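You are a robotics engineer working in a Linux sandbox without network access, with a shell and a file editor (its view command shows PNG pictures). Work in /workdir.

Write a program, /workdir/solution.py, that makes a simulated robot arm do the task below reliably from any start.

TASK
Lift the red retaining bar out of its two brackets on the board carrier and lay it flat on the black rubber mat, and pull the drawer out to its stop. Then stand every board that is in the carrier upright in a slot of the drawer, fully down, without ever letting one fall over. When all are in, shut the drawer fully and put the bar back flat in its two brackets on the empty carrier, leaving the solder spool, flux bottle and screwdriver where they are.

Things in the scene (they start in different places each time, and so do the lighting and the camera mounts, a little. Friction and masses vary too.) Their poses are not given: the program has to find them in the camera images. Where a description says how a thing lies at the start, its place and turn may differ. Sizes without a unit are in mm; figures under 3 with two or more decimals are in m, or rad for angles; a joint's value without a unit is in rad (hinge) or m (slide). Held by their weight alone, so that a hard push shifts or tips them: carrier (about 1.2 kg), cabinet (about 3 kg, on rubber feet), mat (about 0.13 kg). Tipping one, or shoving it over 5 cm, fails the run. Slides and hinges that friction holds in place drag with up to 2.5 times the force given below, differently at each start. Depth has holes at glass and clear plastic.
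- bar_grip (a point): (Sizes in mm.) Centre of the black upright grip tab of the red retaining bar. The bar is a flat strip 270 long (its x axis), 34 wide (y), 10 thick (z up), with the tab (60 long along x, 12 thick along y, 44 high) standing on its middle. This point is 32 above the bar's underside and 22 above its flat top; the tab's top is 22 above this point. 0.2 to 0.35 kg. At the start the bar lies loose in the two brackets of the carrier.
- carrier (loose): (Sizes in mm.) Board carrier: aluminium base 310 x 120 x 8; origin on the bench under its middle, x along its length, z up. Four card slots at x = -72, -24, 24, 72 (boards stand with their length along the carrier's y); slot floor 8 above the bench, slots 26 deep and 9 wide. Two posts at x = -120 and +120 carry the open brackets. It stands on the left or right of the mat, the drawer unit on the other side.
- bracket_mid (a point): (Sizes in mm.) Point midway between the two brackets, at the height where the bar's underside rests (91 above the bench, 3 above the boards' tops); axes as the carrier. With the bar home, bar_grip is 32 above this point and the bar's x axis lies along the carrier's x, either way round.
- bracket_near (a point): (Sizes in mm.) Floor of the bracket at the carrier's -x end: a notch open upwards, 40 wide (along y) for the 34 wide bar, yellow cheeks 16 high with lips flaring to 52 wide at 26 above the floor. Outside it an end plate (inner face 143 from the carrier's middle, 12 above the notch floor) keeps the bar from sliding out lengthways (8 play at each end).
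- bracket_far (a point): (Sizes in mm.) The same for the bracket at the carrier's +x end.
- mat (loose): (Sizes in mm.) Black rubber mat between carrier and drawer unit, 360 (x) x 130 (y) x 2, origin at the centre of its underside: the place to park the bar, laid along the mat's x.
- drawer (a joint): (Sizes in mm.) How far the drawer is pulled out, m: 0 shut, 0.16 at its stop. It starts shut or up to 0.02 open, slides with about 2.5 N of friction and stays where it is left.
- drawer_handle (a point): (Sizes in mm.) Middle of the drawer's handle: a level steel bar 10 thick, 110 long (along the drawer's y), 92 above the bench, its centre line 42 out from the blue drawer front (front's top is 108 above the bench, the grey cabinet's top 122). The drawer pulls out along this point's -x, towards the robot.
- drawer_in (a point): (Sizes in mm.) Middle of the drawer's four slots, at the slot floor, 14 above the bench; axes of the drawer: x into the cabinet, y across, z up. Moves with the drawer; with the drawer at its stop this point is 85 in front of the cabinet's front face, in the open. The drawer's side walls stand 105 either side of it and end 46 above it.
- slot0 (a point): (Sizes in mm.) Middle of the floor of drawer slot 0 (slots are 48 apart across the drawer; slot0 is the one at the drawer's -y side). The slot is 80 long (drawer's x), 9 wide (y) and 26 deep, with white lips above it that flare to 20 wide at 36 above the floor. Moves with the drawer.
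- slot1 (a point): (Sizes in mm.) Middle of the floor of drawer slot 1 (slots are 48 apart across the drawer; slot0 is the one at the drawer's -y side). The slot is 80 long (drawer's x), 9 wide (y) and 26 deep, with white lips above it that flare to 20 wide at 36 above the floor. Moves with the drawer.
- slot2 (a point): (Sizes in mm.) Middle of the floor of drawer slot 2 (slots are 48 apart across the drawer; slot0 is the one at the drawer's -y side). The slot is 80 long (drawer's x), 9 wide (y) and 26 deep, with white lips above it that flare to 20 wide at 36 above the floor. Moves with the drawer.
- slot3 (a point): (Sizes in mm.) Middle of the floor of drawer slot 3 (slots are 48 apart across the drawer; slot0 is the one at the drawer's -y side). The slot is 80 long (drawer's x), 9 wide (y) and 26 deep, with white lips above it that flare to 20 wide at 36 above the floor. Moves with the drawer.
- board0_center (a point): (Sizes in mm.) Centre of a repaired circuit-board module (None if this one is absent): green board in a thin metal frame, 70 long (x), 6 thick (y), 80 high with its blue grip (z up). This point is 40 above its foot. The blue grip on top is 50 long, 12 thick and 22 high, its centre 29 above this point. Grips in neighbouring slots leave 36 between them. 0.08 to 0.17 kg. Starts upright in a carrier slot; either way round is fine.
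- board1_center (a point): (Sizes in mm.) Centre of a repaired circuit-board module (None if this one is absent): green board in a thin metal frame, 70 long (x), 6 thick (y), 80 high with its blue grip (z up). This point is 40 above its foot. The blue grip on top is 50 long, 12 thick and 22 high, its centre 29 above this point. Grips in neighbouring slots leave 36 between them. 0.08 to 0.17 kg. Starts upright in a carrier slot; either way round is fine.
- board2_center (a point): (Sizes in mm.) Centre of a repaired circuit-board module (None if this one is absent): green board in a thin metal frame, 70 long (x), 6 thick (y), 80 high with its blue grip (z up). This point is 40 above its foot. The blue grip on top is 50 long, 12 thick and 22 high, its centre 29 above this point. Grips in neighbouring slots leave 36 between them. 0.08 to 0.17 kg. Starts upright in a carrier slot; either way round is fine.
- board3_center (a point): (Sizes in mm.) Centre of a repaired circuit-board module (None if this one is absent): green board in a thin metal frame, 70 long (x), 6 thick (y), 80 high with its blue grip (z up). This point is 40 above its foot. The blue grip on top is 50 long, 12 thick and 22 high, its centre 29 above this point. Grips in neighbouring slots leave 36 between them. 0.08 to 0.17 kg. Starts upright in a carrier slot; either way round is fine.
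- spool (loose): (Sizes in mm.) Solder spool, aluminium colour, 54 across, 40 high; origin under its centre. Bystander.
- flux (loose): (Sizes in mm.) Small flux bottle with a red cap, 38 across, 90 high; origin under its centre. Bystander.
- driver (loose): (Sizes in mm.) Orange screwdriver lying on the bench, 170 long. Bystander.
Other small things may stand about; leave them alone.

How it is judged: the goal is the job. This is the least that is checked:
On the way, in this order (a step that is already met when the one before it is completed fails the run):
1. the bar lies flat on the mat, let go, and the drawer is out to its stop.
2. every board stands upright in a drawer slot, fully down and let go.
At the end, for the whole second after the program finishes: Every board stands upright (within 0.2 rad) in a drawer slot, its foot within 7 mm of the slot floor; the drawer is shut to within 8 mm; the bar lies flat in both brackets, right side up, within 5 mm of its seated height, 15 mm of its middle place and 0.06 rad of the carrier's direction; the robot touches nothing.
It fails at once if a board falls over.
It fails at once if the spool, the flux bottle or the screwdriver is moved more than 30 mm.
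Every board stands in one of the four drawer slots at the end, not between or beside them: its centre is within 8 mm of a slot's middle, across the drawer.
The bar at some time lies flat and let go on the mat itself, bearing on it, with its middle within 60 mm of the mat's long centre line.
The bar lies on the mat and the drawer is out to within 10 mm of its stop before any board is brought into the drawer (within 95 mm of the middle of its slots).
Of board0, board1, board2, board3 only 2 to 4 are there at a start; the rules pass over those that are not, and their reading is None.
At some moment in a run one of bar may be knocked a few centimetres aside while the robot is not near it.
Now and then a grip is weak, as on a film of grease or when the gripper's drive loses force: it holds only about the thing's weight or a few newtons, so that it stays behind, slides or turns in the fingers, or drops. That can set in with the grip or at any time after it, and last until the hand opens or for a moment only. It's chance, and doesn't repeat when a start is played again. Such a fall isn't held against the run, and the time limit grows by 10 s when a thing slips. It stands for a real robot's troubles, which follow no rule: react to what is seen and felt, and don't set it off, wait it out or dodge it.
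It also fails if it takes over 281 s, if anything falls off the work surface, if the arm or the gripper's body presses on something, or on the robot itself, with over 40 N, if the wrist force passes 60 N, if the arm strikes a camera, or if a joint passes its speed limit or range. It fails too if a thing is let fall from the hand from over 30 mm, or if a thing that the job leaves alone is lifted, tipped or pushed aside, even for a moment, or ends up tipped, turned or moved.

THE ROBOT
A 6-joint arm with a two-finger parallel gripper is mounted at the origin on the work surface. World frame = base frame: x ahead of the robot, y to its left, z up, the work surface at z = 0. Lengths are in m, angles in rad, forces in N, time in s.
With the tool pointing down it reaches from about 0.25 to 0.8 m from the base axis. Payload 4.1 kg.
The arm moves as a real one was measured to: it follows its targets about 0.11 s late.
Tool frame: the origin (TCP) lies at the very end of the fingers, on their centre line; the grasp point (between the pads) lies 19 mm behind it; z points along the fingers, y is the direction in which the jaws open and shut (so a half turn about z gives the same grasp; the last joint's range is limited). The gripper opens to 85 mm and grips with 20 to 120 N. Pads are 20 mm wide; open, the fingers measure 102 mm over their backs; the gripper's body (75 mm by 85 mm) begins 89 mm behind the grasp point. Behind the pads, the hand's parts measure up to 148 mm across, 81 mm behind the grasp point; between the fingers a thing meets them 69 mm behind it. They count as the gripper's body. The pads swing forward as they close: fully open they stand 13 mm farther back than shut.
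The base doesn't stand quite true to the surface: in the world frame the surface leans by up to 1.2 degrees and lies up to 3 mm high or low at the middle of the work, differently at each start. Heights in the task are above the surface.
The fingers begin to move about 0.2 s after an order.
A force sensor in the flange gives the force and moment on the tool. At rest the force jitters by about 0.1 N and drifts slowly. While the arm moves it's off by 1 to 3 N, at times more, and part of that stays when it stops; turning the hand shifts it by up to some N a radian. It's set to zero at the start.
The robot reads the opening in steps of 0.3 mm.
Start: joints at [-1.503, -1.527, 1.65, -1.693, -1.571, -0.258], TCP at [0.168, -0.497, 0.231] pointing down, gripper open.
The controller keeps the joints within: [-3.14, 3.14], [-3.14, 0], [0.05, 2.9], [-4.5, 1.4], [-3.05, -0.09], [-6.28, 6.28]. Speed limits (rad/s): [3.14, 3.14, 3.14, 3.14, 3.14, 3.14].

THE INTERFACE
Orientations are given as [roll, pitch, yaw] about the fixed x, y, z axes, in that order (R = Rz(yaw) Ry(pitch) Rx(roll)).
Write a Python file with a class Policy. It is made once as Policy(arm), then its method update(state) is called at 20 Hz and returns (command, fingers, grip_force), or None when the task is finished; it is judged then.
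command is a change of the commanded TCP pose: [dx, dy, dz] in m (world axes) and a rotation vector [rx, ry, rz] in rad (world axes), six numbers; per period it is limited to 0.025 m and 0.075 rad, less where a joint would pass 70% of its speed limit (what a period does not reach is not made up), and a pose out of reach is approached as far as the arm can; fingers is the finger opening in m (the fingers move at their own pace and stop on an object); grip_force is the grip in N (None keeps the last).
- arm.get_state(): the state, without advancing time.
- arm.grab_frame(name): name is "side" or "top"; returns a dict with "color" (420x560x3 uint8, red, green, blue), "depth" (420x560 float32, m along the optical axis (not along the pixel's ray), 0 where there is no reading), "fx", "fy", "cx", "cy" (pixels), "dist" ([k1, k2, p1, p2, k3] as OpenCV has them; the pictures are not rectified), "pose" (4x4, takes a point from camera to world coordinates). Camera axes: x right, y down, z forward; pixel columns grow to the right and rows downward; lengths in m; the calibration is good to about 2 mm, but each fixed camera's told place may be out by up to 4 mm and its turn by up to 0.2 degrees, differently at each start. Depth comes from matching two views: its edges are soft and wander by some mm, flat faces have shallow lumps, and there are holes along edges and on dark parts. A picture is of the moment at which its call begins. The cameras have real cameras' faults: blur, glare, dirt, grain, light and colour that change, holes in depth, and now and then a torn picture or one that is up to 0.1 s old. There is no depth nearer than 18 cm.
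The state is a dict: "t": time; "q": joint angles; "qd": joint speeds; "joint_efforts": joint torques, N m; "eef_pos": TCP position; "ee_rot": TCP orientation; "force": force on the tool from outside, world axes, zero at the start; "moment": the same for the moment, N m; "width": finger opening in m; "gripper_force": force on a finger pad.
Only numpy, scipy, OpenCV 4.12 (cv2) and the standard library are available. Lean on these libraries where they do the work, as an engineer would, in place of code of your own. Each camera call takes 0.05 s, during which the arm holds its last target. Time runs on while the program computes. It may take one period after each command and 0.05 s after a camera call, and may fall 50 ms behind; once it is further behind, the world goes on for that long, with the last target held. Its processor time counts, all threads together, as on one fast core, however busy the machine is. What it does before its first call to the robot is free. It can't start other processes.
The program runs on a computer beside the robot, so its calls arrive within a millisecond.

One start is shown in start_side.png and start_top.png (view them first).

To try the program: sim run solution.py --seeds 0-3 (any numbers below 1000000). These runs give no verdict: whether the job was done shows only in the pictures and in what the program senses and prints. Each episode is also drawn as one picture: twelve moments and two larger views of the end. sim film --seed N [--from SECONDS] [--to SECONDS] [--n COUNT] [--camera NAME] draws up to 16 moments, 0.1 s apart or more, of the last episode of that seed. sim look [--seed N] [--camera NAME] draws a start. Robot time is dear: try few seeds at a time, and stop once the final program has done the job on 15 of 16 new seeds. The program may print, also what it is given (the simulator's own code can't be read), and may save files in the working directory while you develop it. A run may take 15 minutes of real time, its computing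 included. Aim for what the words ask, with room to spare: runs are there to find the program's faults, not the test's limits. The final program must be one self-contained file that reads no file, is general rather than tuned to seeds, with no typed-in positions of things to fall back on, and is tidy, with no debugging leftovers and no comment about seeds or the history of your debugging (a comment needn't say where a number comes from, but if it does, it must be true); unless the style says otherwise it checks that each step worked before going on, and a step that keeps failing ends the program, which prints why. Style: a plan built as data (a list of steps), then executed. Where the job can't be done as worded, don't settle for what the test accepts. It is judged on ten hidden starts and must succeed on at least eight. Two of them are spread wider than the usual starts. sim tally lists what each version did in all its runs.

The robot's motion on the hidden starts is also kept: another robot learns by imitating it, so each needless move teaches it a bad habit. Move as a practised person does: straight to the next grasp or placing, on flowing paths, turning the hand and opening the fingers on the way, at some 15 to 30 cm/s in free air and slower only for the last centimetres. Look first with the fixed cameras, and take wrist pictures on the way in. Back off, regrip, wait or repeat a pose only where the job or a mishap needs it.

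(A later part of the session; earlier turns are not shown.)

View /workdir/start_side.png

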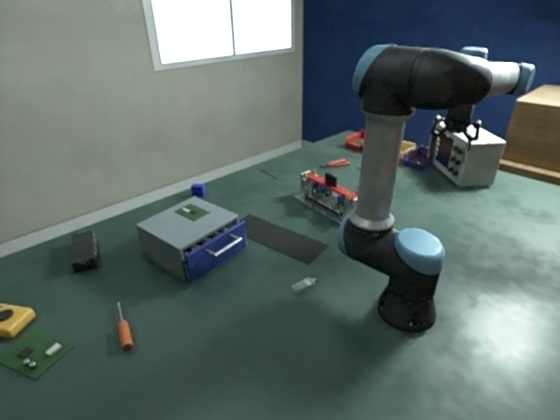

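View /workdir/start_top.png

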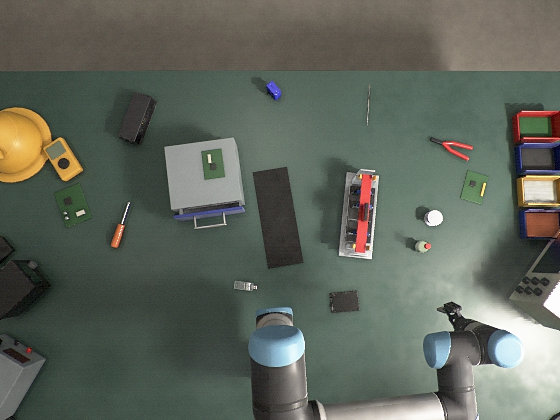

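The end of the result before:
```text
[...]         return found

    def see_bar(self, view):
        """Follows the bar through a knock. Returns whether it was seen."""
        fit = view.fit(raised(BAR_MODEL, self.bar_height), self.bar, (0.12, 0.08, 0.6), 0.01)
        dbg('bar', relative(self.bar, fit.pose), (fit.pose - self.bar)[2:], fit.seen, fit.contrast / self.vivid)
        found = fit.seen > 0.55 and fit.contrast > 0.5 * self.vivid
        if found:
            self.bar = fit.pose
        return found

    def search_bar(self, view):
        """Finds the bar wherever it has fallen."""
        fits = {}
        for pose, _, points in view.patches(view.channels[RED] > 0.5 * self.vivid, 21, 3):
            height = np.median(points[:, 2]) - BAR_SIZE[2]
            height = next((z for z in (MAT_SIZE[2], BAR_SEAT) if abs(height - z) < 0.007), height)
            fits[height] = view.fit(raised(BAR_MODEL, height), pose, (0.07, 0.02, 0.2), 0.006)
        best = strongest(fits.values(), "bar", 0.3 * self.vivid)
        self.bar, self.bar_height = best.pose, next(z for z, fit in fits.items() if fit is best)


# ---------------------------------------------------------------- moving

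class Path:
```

```bash
cd /workdir; cat > dev/grab.py <<'E'
import pickle, time
class Policy:
    def __init__(s, arm): s.arm=arm
    def update(s, st):
        n='/workdir/data/g%d.pkl'%time.time_ns(); print(n)
        pickle.dump((st,{'top':[s.arm.grab_frame('top') for i in range(5)]}),open(n,'wb'))
E
sim run dev/grab.py --seeds 100-135 > dev/grab.txt; tail -1 dev/grab.txt; cat > dev/t10.py <<'E'
import sys,re; sys.path.insert(0,'/workdir')
from common import *; import solution as S
S.dbg=lambda *a:0
txt=open('dev/grab.txt').read(); items=re.findall(r'seed (\d+): ran.*?(/workdir/data/g\d+.pkl)',txt,re.S)
def draw(im,cam,model,pose,K,col):
    P=np.c_[pose[:2]+model[:,:2]@S.axes(pose[2]),model[:,2],np.ones(len(model))]@cam.projection.T
    for u,v in (P[:,:2]/P[:,2:])[::2]: cv2.circle(im,(int((u+.5)*K),int((v+.5)*K)),0,col,-1)
ims=[]; np.set_printoptions(suppress=True,linewidth=200)
for seed,n in items:
    st,fr=pickle.load(open(n,'rb')); cam=S.Camera(fr['top'][0]); v=S.View(cam,fr['top'])
    im=cv2.remap(fr['top'][0]['color'][:,:,::-1].copy(),*cam.maps,1)
    try:
        sc=S.Scene(v); M=[(S.raised(S.BAR_MODEL,S.BAR_SEAT),sc.bar),(S.CARRIER_MODEL,sc.carrier),(S.CABINET_MODEL,sc.cabinet),(S.HANDLE_MODEL,sc.handle),(S.MAT_MODEL,sc.mat)]
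        print(seed,np.round([v.measure(*m).contrast for m in M],2),'bar',(S.relative(sc.carrier,sc.bar)*1000).round(1),'han',(S.relative(sc.cabinet,sc.handle)*1000).round(1),sc.carrier.round(2),sc.cabinet.round(2),sc.mat.round(2))
        for m in M: draw(im,cam,*m,1,(255,0,255))
    except S.StepFailed as e: print(seed,e)
    im=im[90:290,100:420]; cv2.putText(im,seed,(2,14),0,.5,(0,255,255)); ims.append(im)
cv2.imwrite('dev/o.png',np.vstack([np.hstack(ims[i:i+6]) for i in range(0,36,6)]))
E
python3 dev/t10.py
```

View /workdir/dev/o.png

```text
36 run
100 [0.31 0.22 0.21 0.35 0.49] bar [1.2 0. ] han [-177.8    0.8] [ 0.54 -0.22 -0.14] [0.71 0.32 0.12] [0.51 0.05 0.1 ]
101 [0.28 0.22 0.33 0.33 0.48] bar [-4.2  1.8] han [-170.5   -1.2] [0.43 0.33 0.03] [ 0.66 -0.19 -0.04] [0.46 0.11 0.43]
102 [0.27 0.2  0.24 0.28 0.47] bar [0.5 1.2] han [-167.    -0.3] [ 0.57 -0.17 -0.06] [0.72 0.28 0.02] [ 0.64  0.01 -0.27]
103 [0.29 0.27 0.38 0.19 0.38] bar [5.5 0.5] han [-165.8   -1.5] [0.57 0.17 0.11] [ 0.62 -0.34  0.05] [ 0.66 -0.09 -0.42]
104 [0.29 0.23 0.21 0.29 0.54] bar [ 3.7 -0.7] han [-169.9    0. ] [ 0.54 -0.31 -0.11] [ 0.68  0.25 -0.02] [ 0.67 -0.07 -0.14]
105 [0.28 0.23 0.28 0.28 0.41] bar [-2.3 -1.2] han [-173.5   -0. ] [ 0.54 -0.18 -0.  ] [0.65 0.32 0.01] [0.66 0.04 0.27]
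106 [0.3  0.21 0.33 0.27 0.5 ] bar [-3.5 -0. ] han [-178.7   -0.5] [ 0.55  0.28 -0.01] [ 0.71 -0.3  -0.09] [ 0.61 -0.03  0.03]
107 [0.31 0.21 0.28 0.41 0.5 ] bar [-3.7  0. ] han [-173.8    1.7] [ 0.49 -0.3   0.07] [0.69 0.2  0.15] [ 0.49 -0.09  0.15]
108 [0.29 0.22 0.18 0.27 0.51] bar [-3.   1.2] han [-168.5   -0. ] [ 0.51 -0.36 -0.04] [0.64 0.31 0.12] [ 0.58 -0.05 -0.24]
109 [0.3  0.26 0.35 0.23 0.44] bar [-3.   1.2] han [-171.5   -1.5] [ 0.56  0.18 -0.05] [ 0.63 -0.36  0.  ] [ 0.65 -0.08 -0.44]
110 [0.31 0.23 0.26 0.27 0.44] bar [1.2 0.7] han [-169.5   -1.2] [0.47 0.33 0.  ] [ 0.65 -0.35  0.06] [ 0.48 -0.06 -0.23]
111 [0.31 0.19 0.19 0.26 0.51] bar [0. 0.] han [-165.     2.5] [ 0.47 -0.25  0.04] [0.66 0.23 0.14] [0.62 0.02 0.13]
112 [0.33 0.2  0.21 0.3  0.51] bar [3.7 0.7] han [-166.2    0.9] [ 0.52 -0.29 -0.15] [ 0.61  0.3  -0.07] [0.45 0.03 0.2 ]
113 [0.33 0.2  0.22 0.31 0.5 ] bar [-3.  -0.5] han [-180.7    0.5] [ 0.45 -0.35  0.03] [ 0.73  0.26 -0.1 ] [ 0.69 -0.01 -0.11]
114 [0.25 0.2  0.33 0.3  0.49] bar [-2.5 -0. ] han [-171.5   -0.5] [0.57 0.18 0.06] [ 0.69 -0.34  0.01] [0.44 0.   0.05]
115 [0.22 0.21 0.18 0.22 0.38] bar [-3.5  0.7] han [-161.8   -1.2] [0.55 0.17 0.1 ] [ 0.67 -0.32 -0.03] [ 0.45 -0.05  0.04]
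116 [0.22 0.15 0.2  0.19 0.25] bar [ 6.  -0.7] han [-176.2    0.3] [ 0.47 -0.36  0.13] [0.67 0.34 0.01] [0.44 0.01 0.35]
117 [0.29 0.18 0.21 0.34 0.5 ] bar [4.2 0.7] han [-181.     0.3] [ 0.48 -0.3  -0.05] [ 0.71  0.23 -0.04] [ 0.51 -0.05 -0.5 ]
118 [0.28 0.23 0.32 0.2  0.36] bar [-0.5  0.7] han [-171.3   -1.2] [ 0.56  0.21 -0.08] [ 0.67 -0.2   0.13] [0.67 0.02 0.3 ]
119 [0.26 0.22 0.24 0.41 0.49] bar [1.8 0.5] han [-178.7    0.5] [ 0.53 -0.23 -0.11] [ 0.67  0.32 -0.15] [ 0.57  0.01 -0.33]
120 [0.28 0.23 0.2  0.31 0.41] bar [-3.5  0.5] han [-163.3    0.8] [ 0.53 -0.33  0.05] [ 0.66  0.25 -0.03] [0.6  0.05 0.09]
121 [0.32 0.21 0.14 0.26 0.52] bar [-0.7  0.5] han [-165.5    0. ] [ 0.45 -0.37  0.02] [ 0.64  0.34 -0.04] [ 0.53  0.08 -0.21]
122 [0.33 0.22 0.19 0.26 0.46] bar [-3.   0.5] han [-167.   -0.] [ 0.53 -0.29 -0.09] [ 0.71  0.3  -0.13] [0.58 0.05 0.07]
123 [0.35 0.21 0.21 0.16 0.33] bar [-2.3  0.7] han [-167.8   -0.3] [ 0.57  0.24 -0.09] [ 0.76 -0.24 -0.06] [0.56 0.   0.04]
124 [0.32 0.23 0.33 0.3  0.43] bar [-2.3  0.7] han [-178.7   -0.5] [0.55 0.19 0.07] [ 0.71 -0.33  0.03] [ 0.51 -0.05 -0.05]
125 [0.18 0.13 0.12 0.21 0.43] bar [ 3.7 -0.5] han [-170.5   -0. ] [ 0.45 -0.34 -0.1 ] [0.67 0.37 0.11] [0.6  0.09 0.15]
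126 [0.21 0.2  0.34 0.46 0.46] bar [ 0.7 -0.5] han [-177.3    0.9] [ 0.52 -0.32  0.15] [0.71 0.19 0.13] [ 0.43 -0.09 -0.39]
127 [0.24 0.14 0.16 0.16 0.35] bar [-0.   0.5] han [-165.8    0.5] [ 0.51 -0.27  0.12] [0.67 0.35 0.09] [ 0.42 -0.08 -0.07]
128 [0.29 0.26 0.32 0.41 0.5 ] bar [1.3 0. ] han [-164.1   -0.9] [ 0.45  0.36 -0.03] [ 0.63 -0.35  0.11] [0.62 0.06 0.12]
129 [0.27 0.23 0.32 0.3  0.32] bar [1.3 1.8] han [-177.8   -0.5] [0.58 0.21 0.12] [ 0.63 -0.18 -0.04] [0.47 0.07 0.11]
130 [0.31 0.23 0.35 0.36 0.41] bar [-3.   1.8] han [-174.5   -0.3] [ 0.47  0.33 -0.03] [ 0.68 -0.25  0.01] [0.51 0.03 0.21]
131 [0.32 0.22 0.24 0.27 0.49] bar [-3.7  0.4] han [-177.3   -1.2] [ 0.47 -0.25 -0.11] [0.68 0.27 0.02] [ 0.61  0.05 -0.04]
132 [0.31 0.27 0.34 0.25 0.43] bar [4.8 0.7] han [-163.3   -1.1] [0.59 0.2  0.12] [ 0.65 -0.2   0.13] [0.65 0.01 0.2 ]
133 [0.3  0.16 0.22 0.34 0.46] bar [ 1.8 -0.7] han [-167.8    0.3] [ 0.52 -0.31  0.02] [0.68 0.36 0.11] [ 0.65  0.08 -0.33]
134 [0.26 0.24 0.28 0.18 0.38] bar [-1.8  1.2] han [-164.7   -2. ] [0.54 0.25 0.08] [ 0.75 -0.15  0.05] [0.65 0.08 0.18]
135 [0.31 0.24 0.17 0.19 0.43] bar [ 5.5 -1.2] han [-163.     1.7] [ 0.54 -0.25  0.14] [0.61 0.35 0.01] [ 0.61 -0.04  0.21]
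```

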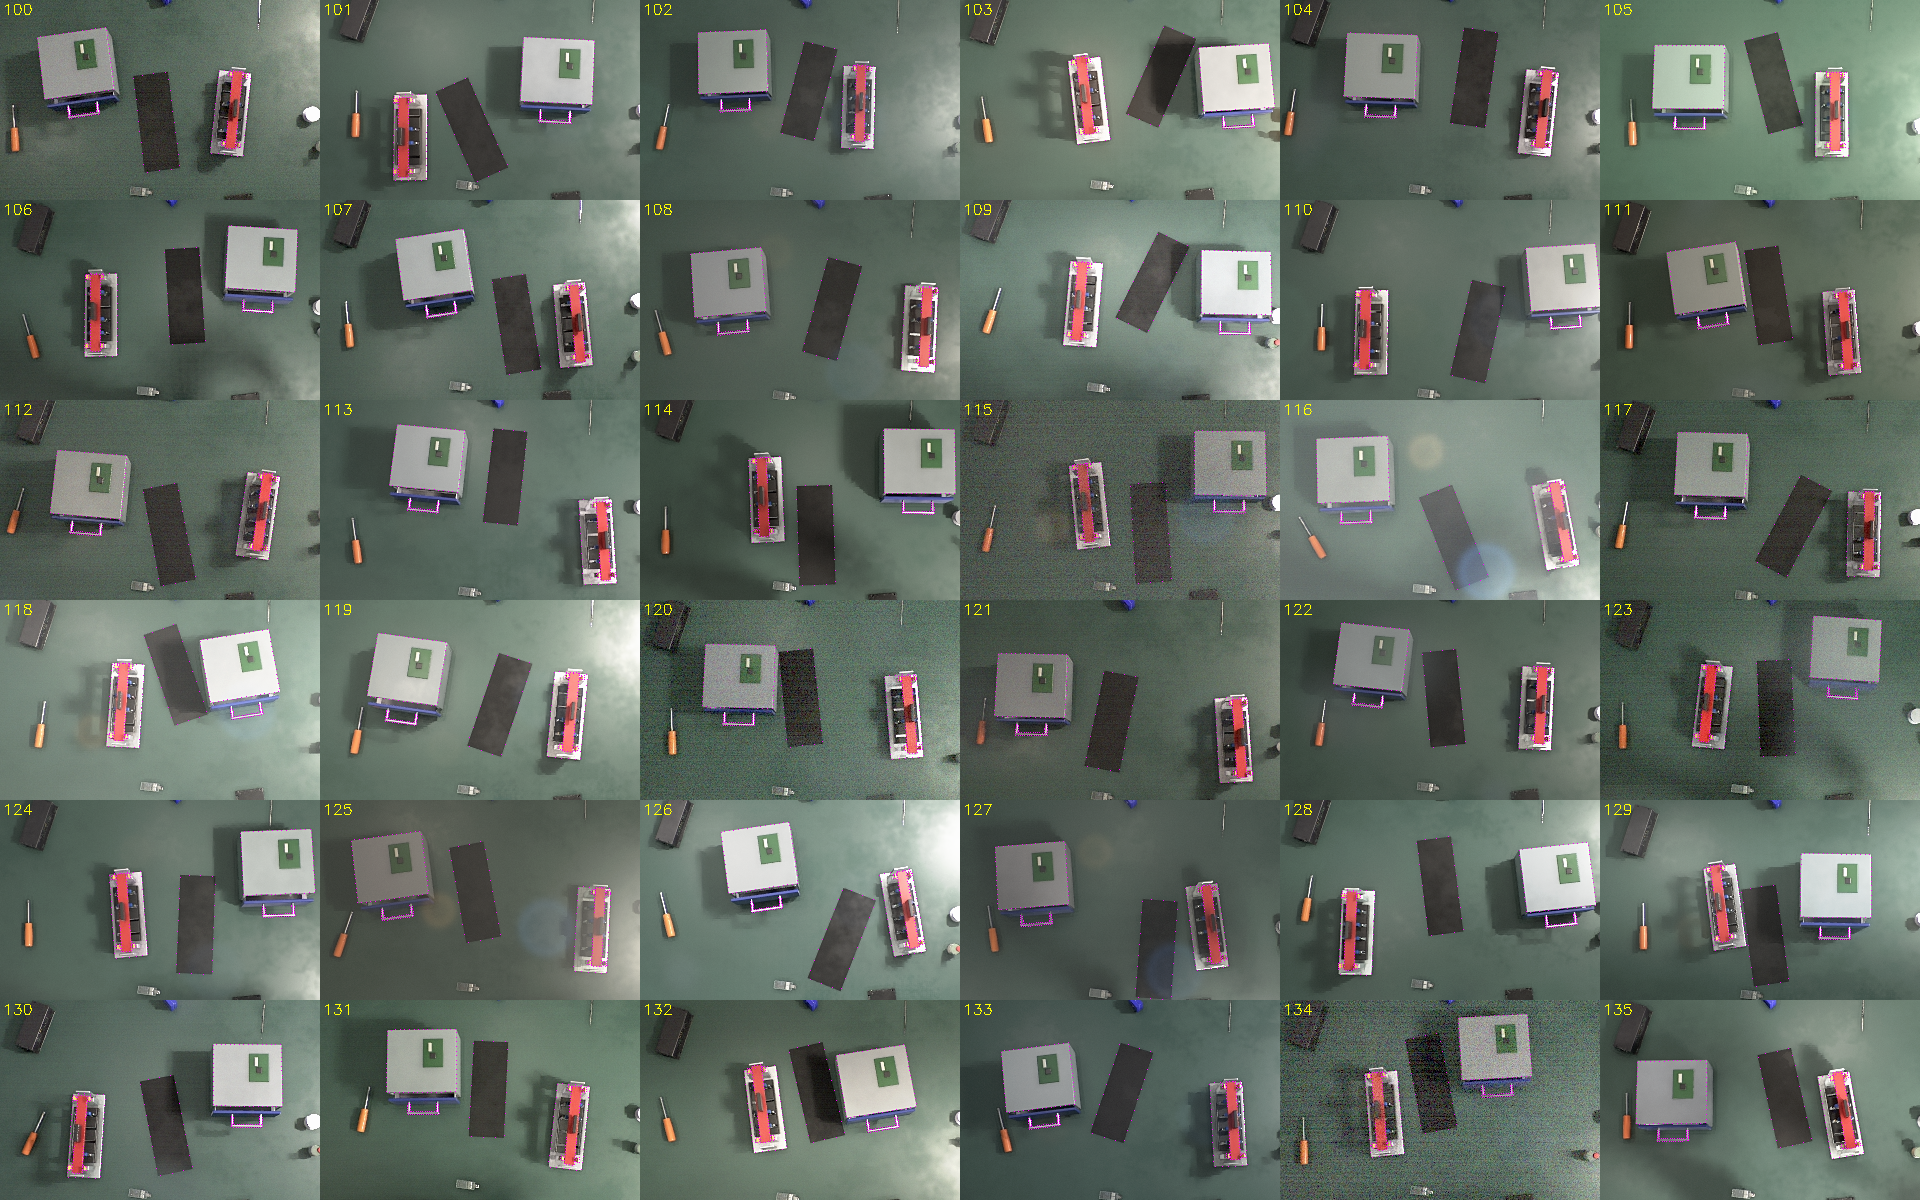

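```bash
cd /workdir; python3 - <<'E'
s=open('solution.py').read()
def rep(a,b):
    global s
    assert s.count(a)==1,(s.count(a),a); s=s.replace(a,b)
def between(a,b,new):
    global s
    i=s.index(a); j=s.index(b,i) if b else len(s); s=s[:i]+new+s[j:]
s=''.join(l for l in s.splitlines(True) if 'dbg(' not in l)
between('# The robot (m, N).','GREY, RED','''# The robot (m, N).
CAP_RADIUS, CAP_HEIGHT = 0.039, 0.340   # the blue cap on the wrist, above the fingertips
CAP_SETBACK = 0.002                     # its outline appears this much nearer the base than the tool's axis
SENSOR_HEIGHT = 0.305                   # the force sensor, above the fingertips
HAND_ROOM = 0.080                       # what the hand needs either side, in the direction the jaws open
PUSH_REACH = 0.016                      # from the TCP to the handle's axis when the fingers' sides push it
BAR_HOLD, BOARD_HOLD = 0.022, 0.052     # fingertips above the underside of the thing held
SLIDE = 0.030                           # about the most that a thing can slide and still be held
EMPTY_WIDTH, MAX_OPENING = 0.003, 0.085
GAP, WIDE_GAP = 0.011, 0.016            # left between each open finger and the thing
LIGHT_GRIP, BAR_GRIP, TIGHT_GRIP = 20.0, 25.0, 45.0

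# Motion (s, m/s, m/s^2, rad/s).
PERIOD = 0.05
FREE_SPEED, LIFT_SPEED, DRAWER_SPEED = 0.28, 0.20, 0.18
NEAR_SPEED, ENTER_SPEED, FEEL_SPEED, TOUCH_SPEED = 0.10, 0.06, 0.02, 0.01
EASING_TIME = 0.2
ACCELERATION = 0.8
TURN_SPEED, JOINT_SPEED = 1.15, 1.7

# Heights (m) that clear the boards, the brackets and everything; what is above the last is the arm.
OVER_BOARDS, OVER_BRACKETS, OVER_ALL, ARM_ABOVE = 0.100, 0.122, 0.150, 0.170

TRIES = 5
''')
between('class Scene:','# ---------------------------------------------------------------- moving','''class Scene:
    """Where the things are, kept up to date from views."""

    def __init__(self, view):
        tops = view.patches(abs(view.height - CABINET_SIZE[2]) < 0.013, join=3, trim=9)
        self.cabinet = strongest("cabinet", 0.02, [
            view.fit(CABINET_MODEL, np.append(pose[:2], fold(pose[2], np.pi / 2)), (0.02, 0.02, 0.12), 0.004)
            for pose, width, _ in tops if width > 0.15]).pose
        self.handle = strongest("drawer's handle", 0.02, [
            view.fit(HANDLE_MODEL, shifted(self.cabinet, HANDLE_SHUT - 0.01), (0.018, 0.006, 0), 0.002)]).pose
        ridges = view.patches(abs(view.height - 0.11) < 0.04, join=11, trim=3)
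        bar = strongest("bar", 0.03, [
            view.fit(raised(BAR_MODEL, BAR_SEAT), pose, (0.07, 0.03, 0.25), 0.008)
            for pose, width, _ in ridges if width < 0.15])
        self.bar, self.bar_height = bar.pose, BAR_SEAT
        self.vivid = bar.contrast       # how strongly colours come out in this light
        self.carrier = strongest("carrier", 0.03, [view.fit(CARRIER_MODEL, self.bar, (0.009, 0.006, 0.03))]).pose
        between = (self.cabinet + self.carrier) / 2
        self.mat = strongest("mat", 0.1, [view.fit(MAT_MODEL, between, (0.26, 0.2, 0.9), 0.014)]).pose
        self.boards = {}                # carrier slot: the pose of its board, or None if it is seen to be empty
        self.taken = set()              # carrier slots in which a board has been gripped
        self.stowed = [False] * len(SLOT_OFFSETS)

    @property
    def drawer_opening(self):
        return HANDLE_SHUT - relative(self.cabinet, self.handle)[0]

    @property
    def drawer_is_out(self):
        return self.drawer_opening > DRAWER_TRAVEL - 0.005

    @property
    def drawer_is_shut(self):
        return self.drawer_opening < 0.005

    @property
    def board_is_missing(self):
        return sum(self.stowed) < sum(self.boards[index] is None for index in self.taken)

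    @property
    def bar_is_parked(self):
        ends = [relative(self.mat, shifted(self.bar, x)) for x in (-BAR_SIZE[0] / 2, BAR_SIZE[0] / 2)]
        return self.bar_height == MAT_SIZE[2] and (np.abs(ends) < (0.23, 0.055)).all()

    @property
    def bar_is_home(self):
        return (self.bar_height == BAR_SEAT and abs(fold(self.bar[2] - self.carrier[2])) < 0.04
                and (abs(relative(self.carrier, self.bar)) < (0.007, 0.005)).all())

    def is_cramped(self, bar):
        """Whether the hand, opened across a bar on the bench, would meet the drawer unit or a carrier post."""
        unit = shifted(self.cabinet, -self.drawer_opening / 2)
        unit_half = np.array(CABINET_SIZE[:2]) / 2 + (self.drawer_opening / 2 + 0.03, 0)
        boxes = [(unit, unit_half)] + [(shifted(self.carrier, x), (0.045, 0.035)) for x in (-0.13, 0.13)]
        return any((abs(relative(box, shifted(bar, 0, side))) < half).all()
                   for box, half in boxes for side in (-HAND_ROOM, HAND_ROOM))

    def parking_place(self):
        places = (shifted(self.mat, 0, across) for across in (0, 0.012, -0.012, 0.024, -0.024))
        return next((place for place in places if not self.is_cramped(place)), self.mat)

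    def drawer_slot(self, index):
        return shifted(self.handle, HANDLE_TO_SLOTS, SLOT_OFFSETS[index])

    def _board_in(self, view, slot, floor, span):
        """Whether a slot is in sight, and the pose of the board in it or None."""
        model = raised(GRIP_MODEL, floor)
        fit = view.fit(model, slot, span)
        in_sight = view.measure(model, slot).seen > 0.95
        if fit.contrast > 0.12 * self.vivid:
            return in_sight, fit.pose
        tall = view.height_along(slot, 0.02, floor + BOARD_HEIGHT) > floor + 0.05     # glare may hide the blue
        return in_sight, slot if tall else None

    def see_carrier(self, view):
        fit = view.fit(CARRIER_MODEL, self.carrier, (0.009, 0.009, 0.04))
        if fit.seen > 0.6:
            self.carrier = fit.pose

    def see_boards(self, view):
        """Notes the boards in the carrier, unless the bar lies over them."""
        self.see_carrier(view)
        if np.linalg.norm(relative(self.carrier, self.bar)) < 0.06:
            return
        for index, offset in enumerate(SLOT_OFFSETS):
            slot = shifted(self.carrier, offset) + (0, 0, np.pi / 2)
            in_sight, board = self._board_in(view, slot, CARRIER_FLOOR, (0.006, 0.003, 0))
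            if in_sight:
                self.boards[index] = board

    def see_stowed(self, view):
        """Notes the drawer's slots in which a board stands; one that is caught on the end leans far over."""
        for index in range(len(SLOT_OFFSETS)):
            slot = self.drawer_slot(index)
            in_sight, board = self._board_in(view, slot, DRAWER_FLOOR, (0.03, 0.009, 0))
            if in_sight:
                self.stowed[index] = board is not None and abs(relative(slot, board)[0]) < 0.013

    def see_cabinet(self, view):
        fit = view.fit(CABINET_MODEL, self.cabinet, (0.012, 0.009, 0.04))
        if fit.seen > 0.7:
            self.cabinet = fit.pose

    def see_drawer(self, view, span=0.045):
        """Returns whether the drawer was seen."""
        self.see_cabinet(view)
        guess = shifted(self.cabinet, relative(self.cabinet, self.handle)[0])
        model, turn = (DRAWER_MODEL, 0.01) if self.drawer_opening > DRAWER_TRAVEL / 2 else (HANDLE_MODEL, 0)
        fit = view.fit(model, guess, (span, 0.006, turn))
        found = min(fit.seen, view.measure(model, guess).seen) > 0.5 and fit.contrast > 0.03
        if found:
            self.handle = fit.pose
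        return found

    def see_bar(self, view):
        """Follows the bar through a knock. Returns whether it was seen."""
        fit = view.fit(raised(BAR_MODEL, self.bar_height), self.bar, (0.12, 0.09, 0.6), 0.01)
        found = fit.seen > 0.55 and fit.contrast > 0.4 * self.vivid
        if found:
            self.bar = fit.pose
        return found

    def search_bar(self, view):
        """Finds the bar wherever it has fallen."""
        fits, heights = [], []
        for pose, _, points in view.patches(view.channels[RED] > 0.5 * self.vivid, join=21, trim=3):
            height = np.median(points[:, 2]) - BAR_SIZE[2]
            heights.append(next((z for z in (MAT_SIZE[2], BAR_SEAT) if abs(height - z) < 0.007), height))
            fits.append(view.fit(raised(BAR_MODEL, heights[-1]), pose, (0.07, 0.02, 0.2), 0.006))
        best = strongest("bar", 0.3 * self.vivid, fits)
        self.bar, self.bar_height = best.pose, next(z for z, fit in zip(heights, fits) if fit is best)


''')
rep('def strongest(fits, name, contrast):\n','def strongest(name, contrast, fits):\n    """The best of the fits, which must have at least this contrast."""\n')
rep('''    def patches(self''','''    def height_along(self, pose, reach, z):
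        """The median height read where a level line along a planar pose, at height z, would appear."""
        points = [(*shifted(pose, x)[:2], z, 1) for x in np.linspace(-reach, reach, 9)]
        u, v, w = self.camera.projection @ np.transpose(points)
        heights = cv2.remap(self.height, np.float32(u / w), np.float32(v / w), cv2.INTER_NEAREST)
        return np.median(np.nan_to_num(heights))

    def patches(self''')
rep('''        speed = np.zeros(len(points))
        speed[1:-1] = np.minimum.reduce([limits[1:-1], np.sqrt(1.5 * ACCELERATION / (bend + 1e-6)),
                                         TURN_SPEED / (abs(heading[1:, 3]) + 1e-6), JOINT_SPEED / (joints[1:] + 1e-6)])
''','''        radius = np.hypot(points[1:-1, 0], points[1:-1, 1])
        speed = np.zeros(len(points))
        speed[1:-1] = np.minimum.reduce([
            limits[1:-1],
            np.sqrt(1.5 * ACCELERATION / (bend + 1e-6)),
            TURN_SPEED / (abs(heading[1:, 3]) + 1e-6),
            JOINT_SPEED / (joints[1:] + 1e-6),                          # the base and the last joint
            np.interp(radius, (0.74, 0.85), (FREE_SPEED, NEAR_SPEED))])  # the elbow, as the arm stretches
''')
rep('''        self.holding, self.firm, self.slid = None, 0.0, False
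''','''        self.holding, self.firm = None, 0.0     # what it holds, and the pad force when it was gripped
        self.slid = False
''')
rep('''        self.force = self.rotation.apply(state["force"], inverse=True)
        self.moment = self.rotation.apply(state["moment"], inverse=True)
        self.loads.append(np.append(self.force, self.moment))
''','''        self.loads.append(self.rotation.apply([state["force"], state["moment"]], inverse=True).ravel())
''')
between('    def slide_to_stop','    def start_opening','''    def slide_to_stop(self, path, stop, direction, margin):
        """Ends the path by moving the drawer along direction until it stops, at most margin beyond stop."""
        stop, onward = np.append(stop[:3], path.points[-1, 3]), np.append(direction, 0)
        watched = min(margin, (stop - path.points[-1]) @ onward - 0.004)    # by then the drawer is sliding
        contact = Resistance(self, direction, stop - watched * onward, 2.5)
        yield from self.follow(path.line(stop + margin * onward, DRAWER_SPEED), contact,
                               lambda: self.easing(stop - 0.003 * onward, direction, FEEL_SPEED))
        yield from self.stay()

    def start_closing(self, grip):
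        self.opening, self.grip = 0.0, grip
        yield self.command(self.target)

    def finish_closing(self, name, size):
        """Waits until the fingers have stopped, and checks that they hold something of this size."""
        stopped = 0
        for _ in range(20):
            before = self.width
            yield self.command(self.target)
            stopped += abs(self.width - before) < 0.001 and (self.squeeze > 0 or self.width < EMPTY_WIDTH)
            if stopped >= (1 if self.squeeze > 0.8 * self.grip else 3):
                break
        if abs(self.width - size) > 0.005:
            raise StepFailed(f"the fingers missed the {name}")
        if self.squeeze < 0.8 * self.grip:
            raise StepFailed(f"the grip on the {name} is weak", in_place=True)
        self.holding, self.firm, self.slid = name, min(self.squeeze, 1.1 * self.grip), False

''')
rep('''    def start_opening(self):
''','''    def start_opening(self):
        """Orders the fingers, if they are closed, to stand clear of what they held."""
''')
between('class Policy:',None,'''class Policy:
    def __init__(self, arm):
        self.arm = arm
        self.camera = self.scene = self.hand = None
        self.sighted = False    # whether the camera has been compared with the wrist
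        self.laid = None        # where the arm put the bar down, until the camera has been compared with that
        self.run = self.execute(PLAN)

    def update(self, state):
        if self.hand:
            self.hand.sense(state)
        return next(self.run, None)

    def execute(self, plan):
        """Runs the steps in turn; after one that fails, recovers and tries again."""
        names = [step.name for step in plan]
        index, failures, mishap = 0, Counter(), None
        while index < len(plan):
            step = plan[index]
            try:
                if mishap and self.hand:
                    yield from self.recover(mishap.in_place)
                outcome = yield from step.action(self, *step.arguments)
                print(f"{step.name}: {outcome}")
                index, mishap = index + 1, None
            except (StepFailed, Stuck) as failure:
                failures[step.name] += 1
                if isinstance(failure, Stuck) or failures[step.name] == TRIES:
                    print(f"{step.name}: giving up, because {failure}")
                    return
                print(f"{step.name}: trying again, because {failure}")
                index, mishap = names.index(failure.resume or step.name), failure

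    def recover(self, in_place):
        yield from self.hand.start_opening()
        yield from self.hand.finish_opening(short_by=0.008)
        if not in_place:
            yield from self.look_from_aside()

    # Looking. Most pictures are taken while the fingers close or open, when the arm rests anyway.

    def look(self, count=3):
        frames = [self.arm.grab_frame("top") for _ in range(count)]
        self.camera = self.camera or Camera(frames[0])
        if self.hand:
            self.hand.sense(self.arm.get_state())
        return View(self.camera, frames)

    def look_from_aside(self):
        """Takes the arm out of the way and finds everything again."""
        hand, scene = self.hand, self.scene
        bearing = math.atan2(hand.target[1], hand.target[0]) - 0.3
        aside = np.append(0.3 * axes(bearing)[0], (0.2, hand.target[3]))
        yield from hand.follow(hand.path().rise(OVER_ALL).arch(aside, aside[2]))
        yield from hand.halt()
        view = self.look(5)
        scene.search_bar(view)
        scene.see_boards(view)
        if scene.see_drawer(view, DRAWER_TRAVEL) and scene.drawer_opening > DRAWER_TRAVEL - 0.03:
            scene.see_stowed(view)
        if scene.board_is_missing:
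            raise Stuck("a board stands neither in the carrier nor in a slot of the drawer")

    def sight_wrist(self, view, position, spread):
        """The wrist's cap stands over the fingers, so where it appears shows the camera's offset."""
        cap = shifted(np.append(position[:2], math.atan2(position[1], position[0])), -CAP_SETBACK)
        fit = view.fit(raised(CAP_MODEL, position[2]), cap, (0.009, 0.009, 0))
        if fit.contrast > 0.05:
            for axis, error in zip(np.eye(2), fit.pose[:2] - cap[:2]):
                self.hand.calibrate(axis, error, spread)

    def sight_parked_bar(self, view):
        """The fingers centred the bar, so its side shows the camera's offset; if it has moved, the wrist does."""
        scene, laid, self.laid = self.scene, self.laid, None
        if (laid is not None and scene.see_bar(view)
                and np.linalg.norm(relative(laid, scene.bar)) < 0.012 and abs(fold(scene.bar[2] - laid[2])) < 0.02):
            self.hand.calibrate(axes(laid[2])[1], relative(laid, scene.bar)[1], 0.0007)
        else:
            self.sight_wrist(view, self.hand.position.copy(), 0.003)

    # Handling.

    def carry(self, goal, clear, guides):
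        """Lifts the thing held, takes it to the goal and lowers it until it bears; returns its load.

        Below the height clear it goes straight up and down; it may meet guides from this far above the goal.
        """
        hand, start = self.hand, self.hand.target.copy()
        path = hand.path().vertical(start[2] + SLOT_DEPTH, NEAR_SPEED).rise(clear)
        path.arch(at_height(goal, clear), clear + 0.042).vertical(goal[2] + guides, LIFT_SPEED)

        def slid_on_lifting():
            return hand.slid and math.dist(hand.target[:2], start[:2]) < 0.002 < math.dist(goal[:2], start[:2])

        load = yield from self.lower(path, goal, guides, slid_on_lifting)
        if load is None:
            yield from self.put_back(start)
        return load

    def lower(self, path, goal, guides, abandon=lambda: False):
        """Ends the path by lowering the thing held until it bears. Returns its load, or None if abandoned."""
        hand = self.hand
        contact = Resistance(hand, -UP, at_height(goal, goal[2] + guides), 5.0)

        def done():
            if hand.slid:       # it may hang lower in the fingers
                contact.point = at_height(goal, goal[2] + guides + SLIDE)[:3]
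            return contact() or abandon()

        def ceiling():
            return hand.easing(at_height(goal, goal[2] + (SLIDE if hand.slid else 0.003)), -UP, TOUCH_SPEED)

        yield from hand.follow(path.vertical(goal[2] - 0.007, ENTER_SPEED), done, ceiling)
        if abandon():
            return None
        load = contact.load
        yield from hand.stay()
        return (load + contact.load) / 2

    def put_back(self, start):
        """Lowers a thing that began to slide as it was lifted, to be gripped afresh."""
        hand, name = self.hand, self.hand.holding
        yield from hand.halt()
        if hand.width > EMPTY_WIDTH:
            slow = at_height(start, start[2] + SLIDE)
            contact = Resistance(hand, -UP, at_height(start, slow[2] + 0.005), 3.0)
            yield from hand.follow(hand.path().line(start, NEAR_SPEED), contact,
                                   lambda: hand.easing(slow, -UP, TOUCH_SPEED))
            yield from hand.stay()
        raise StepFailed(f"the {name} slid in the fingers", in_place=hand.position[2] < start[2] + 0.05)

    def insert_board(self, goal):
        """Carries the board into a slot, easing it off where it catches; returns how much too high it stopped."""
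        hand = self.hand
        along, across = axes(goal[3])
        guides = LIP_HEIGHT + 0.004
        load = yield from self.carry(goal, OVER_BOARDS + BOARD_HOLD, guides)
        inside = SLOT_DEPTH - 0.008     # stopping below this, its foot is in the slot, even if it has slid
        steps = [0.006, 0.005, 0.004, 0.004, 0.003, 0.003]
        while (high := hand.position[2] - goal[2]) > max(inside, 0.005):
            if not steps:
                raise Stuck("the board does not go down into its slot")
            inside = min(inside, high - 0.02)
            force = load[:3]
            moment = load[3:] + np.cross((SENSOR_HEIGHT + BOARD_HOLD) * UP, force)      # about the board's foot
            if abs(force[:2] @ across) > max(2.0, 0.5 * force[2]):                      # on a sloping lip
                goal[:2] += steps.pop(0) / 2 * np.sign(force[:2] @ across) * across
            else:                                                                       # on the end of the slot
                goal[:2] += steps.pop(0) * np.sign(moment[:2] @ across) * along
            free = hand.target[2] + 0.015
            yield from hand.follow(hand.path().curve(at_height(hand.target, free), at_height(goal, free), ENTER_SPEED))
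            load = yield from self.lower(hand.path(), goal, guides)
        return high

    def move_bar(self, place, height):
        """Takes the bar by its tab, sets it down at a planar pose and begins to let go.

        Returns how much too high it stopped, and whether the fingers centred it sideways.
        """
        hand, scene = self.hand, self.scene
        by_ends = scene.bar_height < BAR_SEAT / 2 and scene.is_cramped(scene.bar)
        size = TAB_LENGTH if by_ends else GRIP_THICKNESS
        goal = hand.aim(scene.bar, scene.bar_height + BAR_HOLD, crosswise=by_ends)
        tab_top = at_height(goal, scene.bar_height + TAB_TOP)

        def sight_on_the_way():
            if not self.sighted and math.dist(hand.position, tab_top[:3]) < 0.012:
                self.sighted, position = True, hand.position.copy()
                self.sight_wrist(self.look(1), position, 0.003)

        path = hand.reach(goal, tab_top[2] + 0.025, size + 2 * WIDE_GAP)
        yield from hand.follow(path, None if self.sighted else sight_on_the_way)
        yield from hand.start_closing(BAR_GRIP)
        yield from hand.finish_closing("bar", size)
        goal = hand.aim(place, height + BAR_HOLD, crosswise=by_ends)
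        yield from self.carry(goal, OVER_BRACKETS + BAR_HOLD, BRACKET_HEIGHT)
        scene.bar, scene.bar_height = place, height
        yield from hand.start_opening()
        return hand.position[2] - goal[2], not by_ends

    # The steps. Each returns a few words on its outcome, and does nothing if its aim is already met.

    def survey(self):
        self.scene = Scene(self.look(5))
        plane = self.camera.plane.copy()
        middle = plane @ np.append(self.scene.mat[:2], 1)
        plane[2] += np.clip(middle / 2, -0.003, 0.003) - middle     # the camera's own height is as doubtful
        self.hand = Hand(self.arm.get_state(), plane)
        yield self.hand.command(self.hand.target)
        return f"carrier, mat and drawer found, the drawer {1000 * self.scene.drawer_opening:.0f} mm open"

    def park_bar(self):
        hand, scene = self.hand, self.scene
        if scene.bar_is_parked:
            return "it lies on the mat"
        high, centred = yield from self.move_bar(scene.parking_place(), MAT_SIZE[2])
        if high > 0.004 and not hand.slid:
            raise StepFailed("the bar came to rest above the mat")
        view = self.look()
        self.sight_wrist(view, hand.position.copy(), 0.002)
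        self.laid = np.append(hand.position[:2], scene.mat[2]) if centred else None
        scene.see_boards(view)
        yield from hand.finish_opening()
        return landing_note(high, hand.slid)

    def open_drawer(self):
        hand, scene = self.hand, self.scene
        if scene.drawer_is_out:
            return "it is out"
        goal = hand.aim(scene.handle, HANDLE_HEIGHT - 0.015, crosswise=True)
        yield from hand.follow(hand.reach(goal, CABINET_SIZE[2], GRIP_THICKNESS + 2 * GAP))
        yield from hand.start_closing(LIGHT_GRIP)
        self.sight_parked_bar(self.look())
        yield from hand.finish_closing("handle", HANDLE_THICKNESS)

        outward = -np.append(axes(scene.cabinet[2])[0], 0)
        stop = hand.target[:3] + outward * (relative(scene.cabinet, hand.target)[0] - HANDLE_OUT)
        yield from hand.slide_to_stop(hand.path(), stop, outward, 0.007)
        yield from hand.start_opening()

        view = self.look()
        scene.handle = shifted(scene.cabinet, relative(scene.cabinet, hand.position)[0])
        if scene.see_drawer(view) and not hand.slid:
            hand.calibrate(outward[:2], (scene.handle[:2] - hand.position[:2]) @ outward[:2], 0.0007)
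        if not scene.drawer_is_out:
            raise StepFailed("the drawer is not out to its stop")
        bar_seen = scene.see_bar(view)
        if not (bar_seen and scene.bar_is_parked):
            raise StepFailed("the bar is not to be seen well on the mat", resume="park the bar", in_place=bar_seen)
        scene.see_boards(view)
        yield from hand.finish_opening()
        return f"out by {1000 * scene.drawer_opening:.0f} mm"

    def stow_board(self, index):
        hand, scene = self.hand, self.scene
        if index not in scene.boards:
            raise StepFailed("the carrier's slot was hidden")
        if scene.boards[index] is None:
            return "none there"
        goal = hand.aim(scene.boards[index], CARRIER_FLOOR + BOARD_HOLD)
        yield from hand.follow(hand.reach(goal, OVER_BOARDS, GRIP_THICKNESS + 2 * GAP))
        yield from hand.start_closing(LIGHT_GRIP)
        view = self.look()
        if scene.see_drawer(view):
            scene.see_stowed(view)
        if scene.drawer_opening < DRAWER_TRAVEL - 0.015:
            raise StepFailed("the drawer has been pushed in", resume="open the drawer")
        if scene.board_is_missing:
            raise StepFailed("a stowed board is not to be seen in its slot")
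        yield from hand.finish_closing("board", GRIP_THICKNESS)

        scene.taken.add(index)
        free = [slot for slot, filled in enumerate(scene.stowed) if not filled]
        slot = min(free, key=lambda i: math.dist(scene.carrier[:2], scene.drawer_slot(i)[:2]))
        high = yield from self.insert_board(hand.aim(scene.drawer_slot(slot), DRAWER_FLOOR + BOARD_HOLD))
        scene.stowed[slot], scene.boards[index] = True, None
        yield from hand.start_opening()
        scene.see_boards(self.look())
        yield from hand.finish_opening()
        return f"in drawer slot {slot}, {landing_note(high, hand.slid)}"

    def shut_drawer(self):
        hand, scene = self.hand, self.scene
        if scene.drawer_is_shut:
            return "it is shut"
        if any(board is not None for board in scene.boards.values()):
            raise StepFailed("a board is still in the carrier", resume="stow board 0")
        inward = np.append(axes(scene.cabinet[2])[0], (0, 0))
        touch = hand.aim(shifted(scene.handle, -PUSH_REACH), HANDLE_HEIGHT - 0.012)
        before = touch - 0.014 * inward
        path = hand.path().rise(OVER_BOARDS).arch(at_height(before, OVER_BOARDS + 0.005), OVER_ALL - 0.01)
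        path.curve(before, touch - 0.003 * inward, NEAR_SPEED).line(touch + 0.003 * inward, ENTER_SPEED)
        yield from hand.slide_to_stop(path, touch + scene.drawer_opening * inward, inward[:3], 0.004)

        view = self.look()
        scene.see_cabinet(view)
        scene.handle = shifted(scene.cabinet, relative(scene.cabinet, hand.position)[0] + PUSH_REACH)
        if not scene.drawer_is_shut:
            raise StepFailed("the drawer is not shut")
        scene.see_carrier(view)
        parked = scene.bar
        if not scene.see_bar(view):
            yield from self.look_from_aside()
        knock = math.dist(parked[:2], scene.bar[:2])
        return "shut" + (f"; the bar has been knocked {1000 * knock:.0f} mm" if knock > 0.01 else "")

    def return_bar(self):
        hand, scene = self.hand, self.scene
        if scene.bar_is_home:
            return "it lies in its brackets"
        high, _ = yield from self.move_bar(scene.carrier, BAR_SEAT)
        yield from hand.finish_opening()
        if abs(high) > 0.004 or hand.slid:
            yield from self.look_from_aside()
            if not scene.bar_is_home:
                raise StepFailed("the bar is not down in its brackets", in_place=True)
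        return landing_note(high, hand.slid)

    def finish(self):
        hand, scene = self.hand, self.scene
        yield from hand.follow(hand.path().rise(BAR_SEAT + TAB_TOP + 0.04))
        view = self.look()
        scene.see_drawer(view)
        if not scene.drawer_is_shut:
            raise StepFailed("the drawer is not shut", resume="shut the drawer")
        bar = view.fit(raised(BAR_MODEL, BAR_SEAT), scene.carrier, (0.006, 0.003, 0.02))
        if bar.seen > 0.2 and bar.contrast < 0.4 * scene.vivid:
            raise StepFailed("the bar is not in its brackets", resume="put the bar back")
        return f"done, {sum(scene.stowed)} boards stowed, the drawer {1000 * scene.drawer_opening:.0f} mm from shut"


def landing_note(high, slid):
    return f"set down {1000 * high:+.1f} mm from the height expected" + (", after sliding in the fingers" * slid)


Step = namedtuple("Step", "name action arguments", defaults=[()])

PLAN = [
    Step("survey the bench", Policy.survey),
    Step("park the bar", Policy.park_bar),
    Step("open the drawer", Policy.open_drawer),
    *(Step(f"stow board {index}", Policy.stow_board, (index,)) for index in range(len(SLOT_OFFSETS))),
    Step("shut the drawer", Policy.shut_drawer),
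    Step("put the bar back", Policy.return_bar),
    Step("lift the hand clear and check", Policy.finish),
]
''')
rep('BAR_SEAT = 0.091\n','BAR_SEAT, BRACKET_HEIGHT = 0.091, 0.026\n')
open('solution.py','w').write(s)
E
awk 'length>120{print FILENAME": "FNR}' solution.py; python3 -m pyflakes solution.py 2>/dev/null; python3 dev/t10.py > dev/t10b.txt; head -3 dev/t10b.txt; awk '{print $(NF-2),$(NF-1),$NF}' dev/t10b.txt | tr '\n' ' '; rm logs/*; for s in 126-127 120 118; do dev/run.sh $s | grep -v -E 'none there|printed|drawn'; done
```

```text
100 [0.31 0.22 0.21 0.35 0.49] bar [1.2 0. ] han [-177.8    0.8] [ 0.54 -0.22 -0.14] [0.71 0.32 0.12] [0.51 0.05 0.1 ]
101 [0.28 0.22 0.33 0.33 0.48] bar [-4.2  1.8] han [-170.5   -1.2] [0.43 0.33 0.03] [ 0.66 -0.19 -0.04] [0.46 0.11 0.43]
102 [0.27 0.2  0.24 0.28 0.47] bar [0.5 1.2] han [-167.    -0.3] [ 0.57 -0.17 -0.06] [0.72 0.28 0.02] [ 0.64  0.01 -0.27]
0.05 0.1 ] [0.46 0.11 0.43] 0.64 0.01 -0.27] 0.66 -0.09 -0.42] 0.67 -0.07 -0.14] [0.66 0.04 0.27] 0.61 -0.03 0.03] 0.49 -0.09 0.15] 0.58 -0.05 -0.24] 0.65 -0.08 -0.44] 0.48 -0.06 -0.23] [0.62 0.02 0.13] 0.03 0.2 ] 0.69 -0.01 -0.11] [0.44 0. 0.05] 0.45 -0.05 0.04] [0.44 0.01 0.35] -0.05 -0.5 ] 0.02 0.3 ] 0.57 0.01 -0.33] [0.6 0.05 0.09] 0.53 0.08 -0.21] [0.58 0.05 0.07] [0.56 0. 0.04] 0.51 -0.05 -0.05] [0.6 0.09 0.15] 0.43 -0.09 -0.39] 0.42 -0.08 -0.07] [0.62 0.06 0.12] [0.47 0.07 0.11] [0.51 0.03 0.21] 0.61 0.05 -0.04] 0.01 0.2 ] 0.65 0.08 -0.33] [0.65 0.08 0.18] 0.61 -0.04 0.21] seed 126: ran (55.62 s, 0.52 s of it while the program computed)
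  peaks (forces smoothed over 0.04 s; joint_speed as a share of its limit): {'wrist_N': 23.62, 'joint_speed': 0.53}
    log /workdir/logs/1799218645093380764
    survey the bench: carrier, mat and drawer found, the drawer 16 mm open
    park the bar: set down +0.3 mm from the height expected
    open the drawer: out by 161 mm
    stow board 0: in drawer slot 0, set down +0.9 mm from the height expected
    stow board 1: in drawer slot 1, set down +0.9 mm from the height expected
    stow board 2: in drawer slot 2, set down +0.8 mm from the height expected
    stow board 3: in drawer slot 3, set down +0.8 mm from the height expected
    shut the drawer: shut
    put the bar back: set down -0.3 mm from the height expected
    lift the hand clear and check: done, 4 boards stowed, the drawer 0 mm from shut
seed 127: ran (49.19 s, 0.39 s of it while the program computed)
  peaks (forces smoothed over 0.04 s; joint_speed as a share of its limit): {'wrist_N': 25.67, 'joint_speed': 0.23}
    log /workdir/logs/1799218644927602198
    survey the bench: carrier, mat and drawer found, the drawer 5 mm open
    park the bar: set down +0.4 mm from the height expected
    open the drawer: out by 160 mm
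    stow board 1: in drawer slot 0, set down -0.1 mm from the height expected
    stow board 2: in drawer slot 1, set down -0.1 mm from the height expected
    stow board 3: in drawer slot 2, set down +0.2 mm from the height expected
    shut the drawer: shut
    put the bar back: set down -0.1 mm from the height expected
    lift the hand clear and check: done, 3 boards stowed, the drawer -1 mm from shut
2 run
seed 120: ran (40.28 s, 0.47 s of it while the program computed)
  peaks (forces smoothed over 0.04 s; joint_speed as a share of its limit): {'wrist_N': 19.08, 'joint_speed': 0.28}
    log /workdir/logs/1799218756670139477
    survey the bench: carrier, mat and drawer found, the drawer 2 mm open
    park the bar: set down +1.2 mm from the height expected
    open the drawer: out by 161 mm
    stow board 1: in drawer slot 0, set down +1.9 mm from the height expected
    stow board 3: in drawer slot 1, set down +2.2 mm from the height expected
    shut the drawer: shut
    put the bar back: set down -1.0 mm from the height expected
    lift the hand clear and check: done, 2 boards stowed, the drawer -1 mm from shut
1 run
seed 118: ran (47.88 s, 1.43 s of it while the program computed)
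  peaks (forces smoothed over 0.04 s; joint_speed as a share of its limit): {'wrist_N': 15.85, 'joint_speed': 0.49}
    log /workdir/logs/1799218833680877001
    survey the bench: carrier, mat and drawer found, the drawer 10 mm open
    park the bar: set down -0.1 mm from the height expected
    open the drawer: out by 160 mm
    stow board 1: in drawer slot 3, set down -0.2 mm from the height expected
    stow board 2: in drawer slot 2, set down -0.3 mm from the height expected
    stow board 3: in drawer slot 1, set down -0.6 mm from the height expected
    shut the drawer: shut
    put the bar back: set down +0.2 mm from the height expected
    lift the hand clear and check: done, 3 boards stowed, the drawer 1 mm from shut
1 run
```

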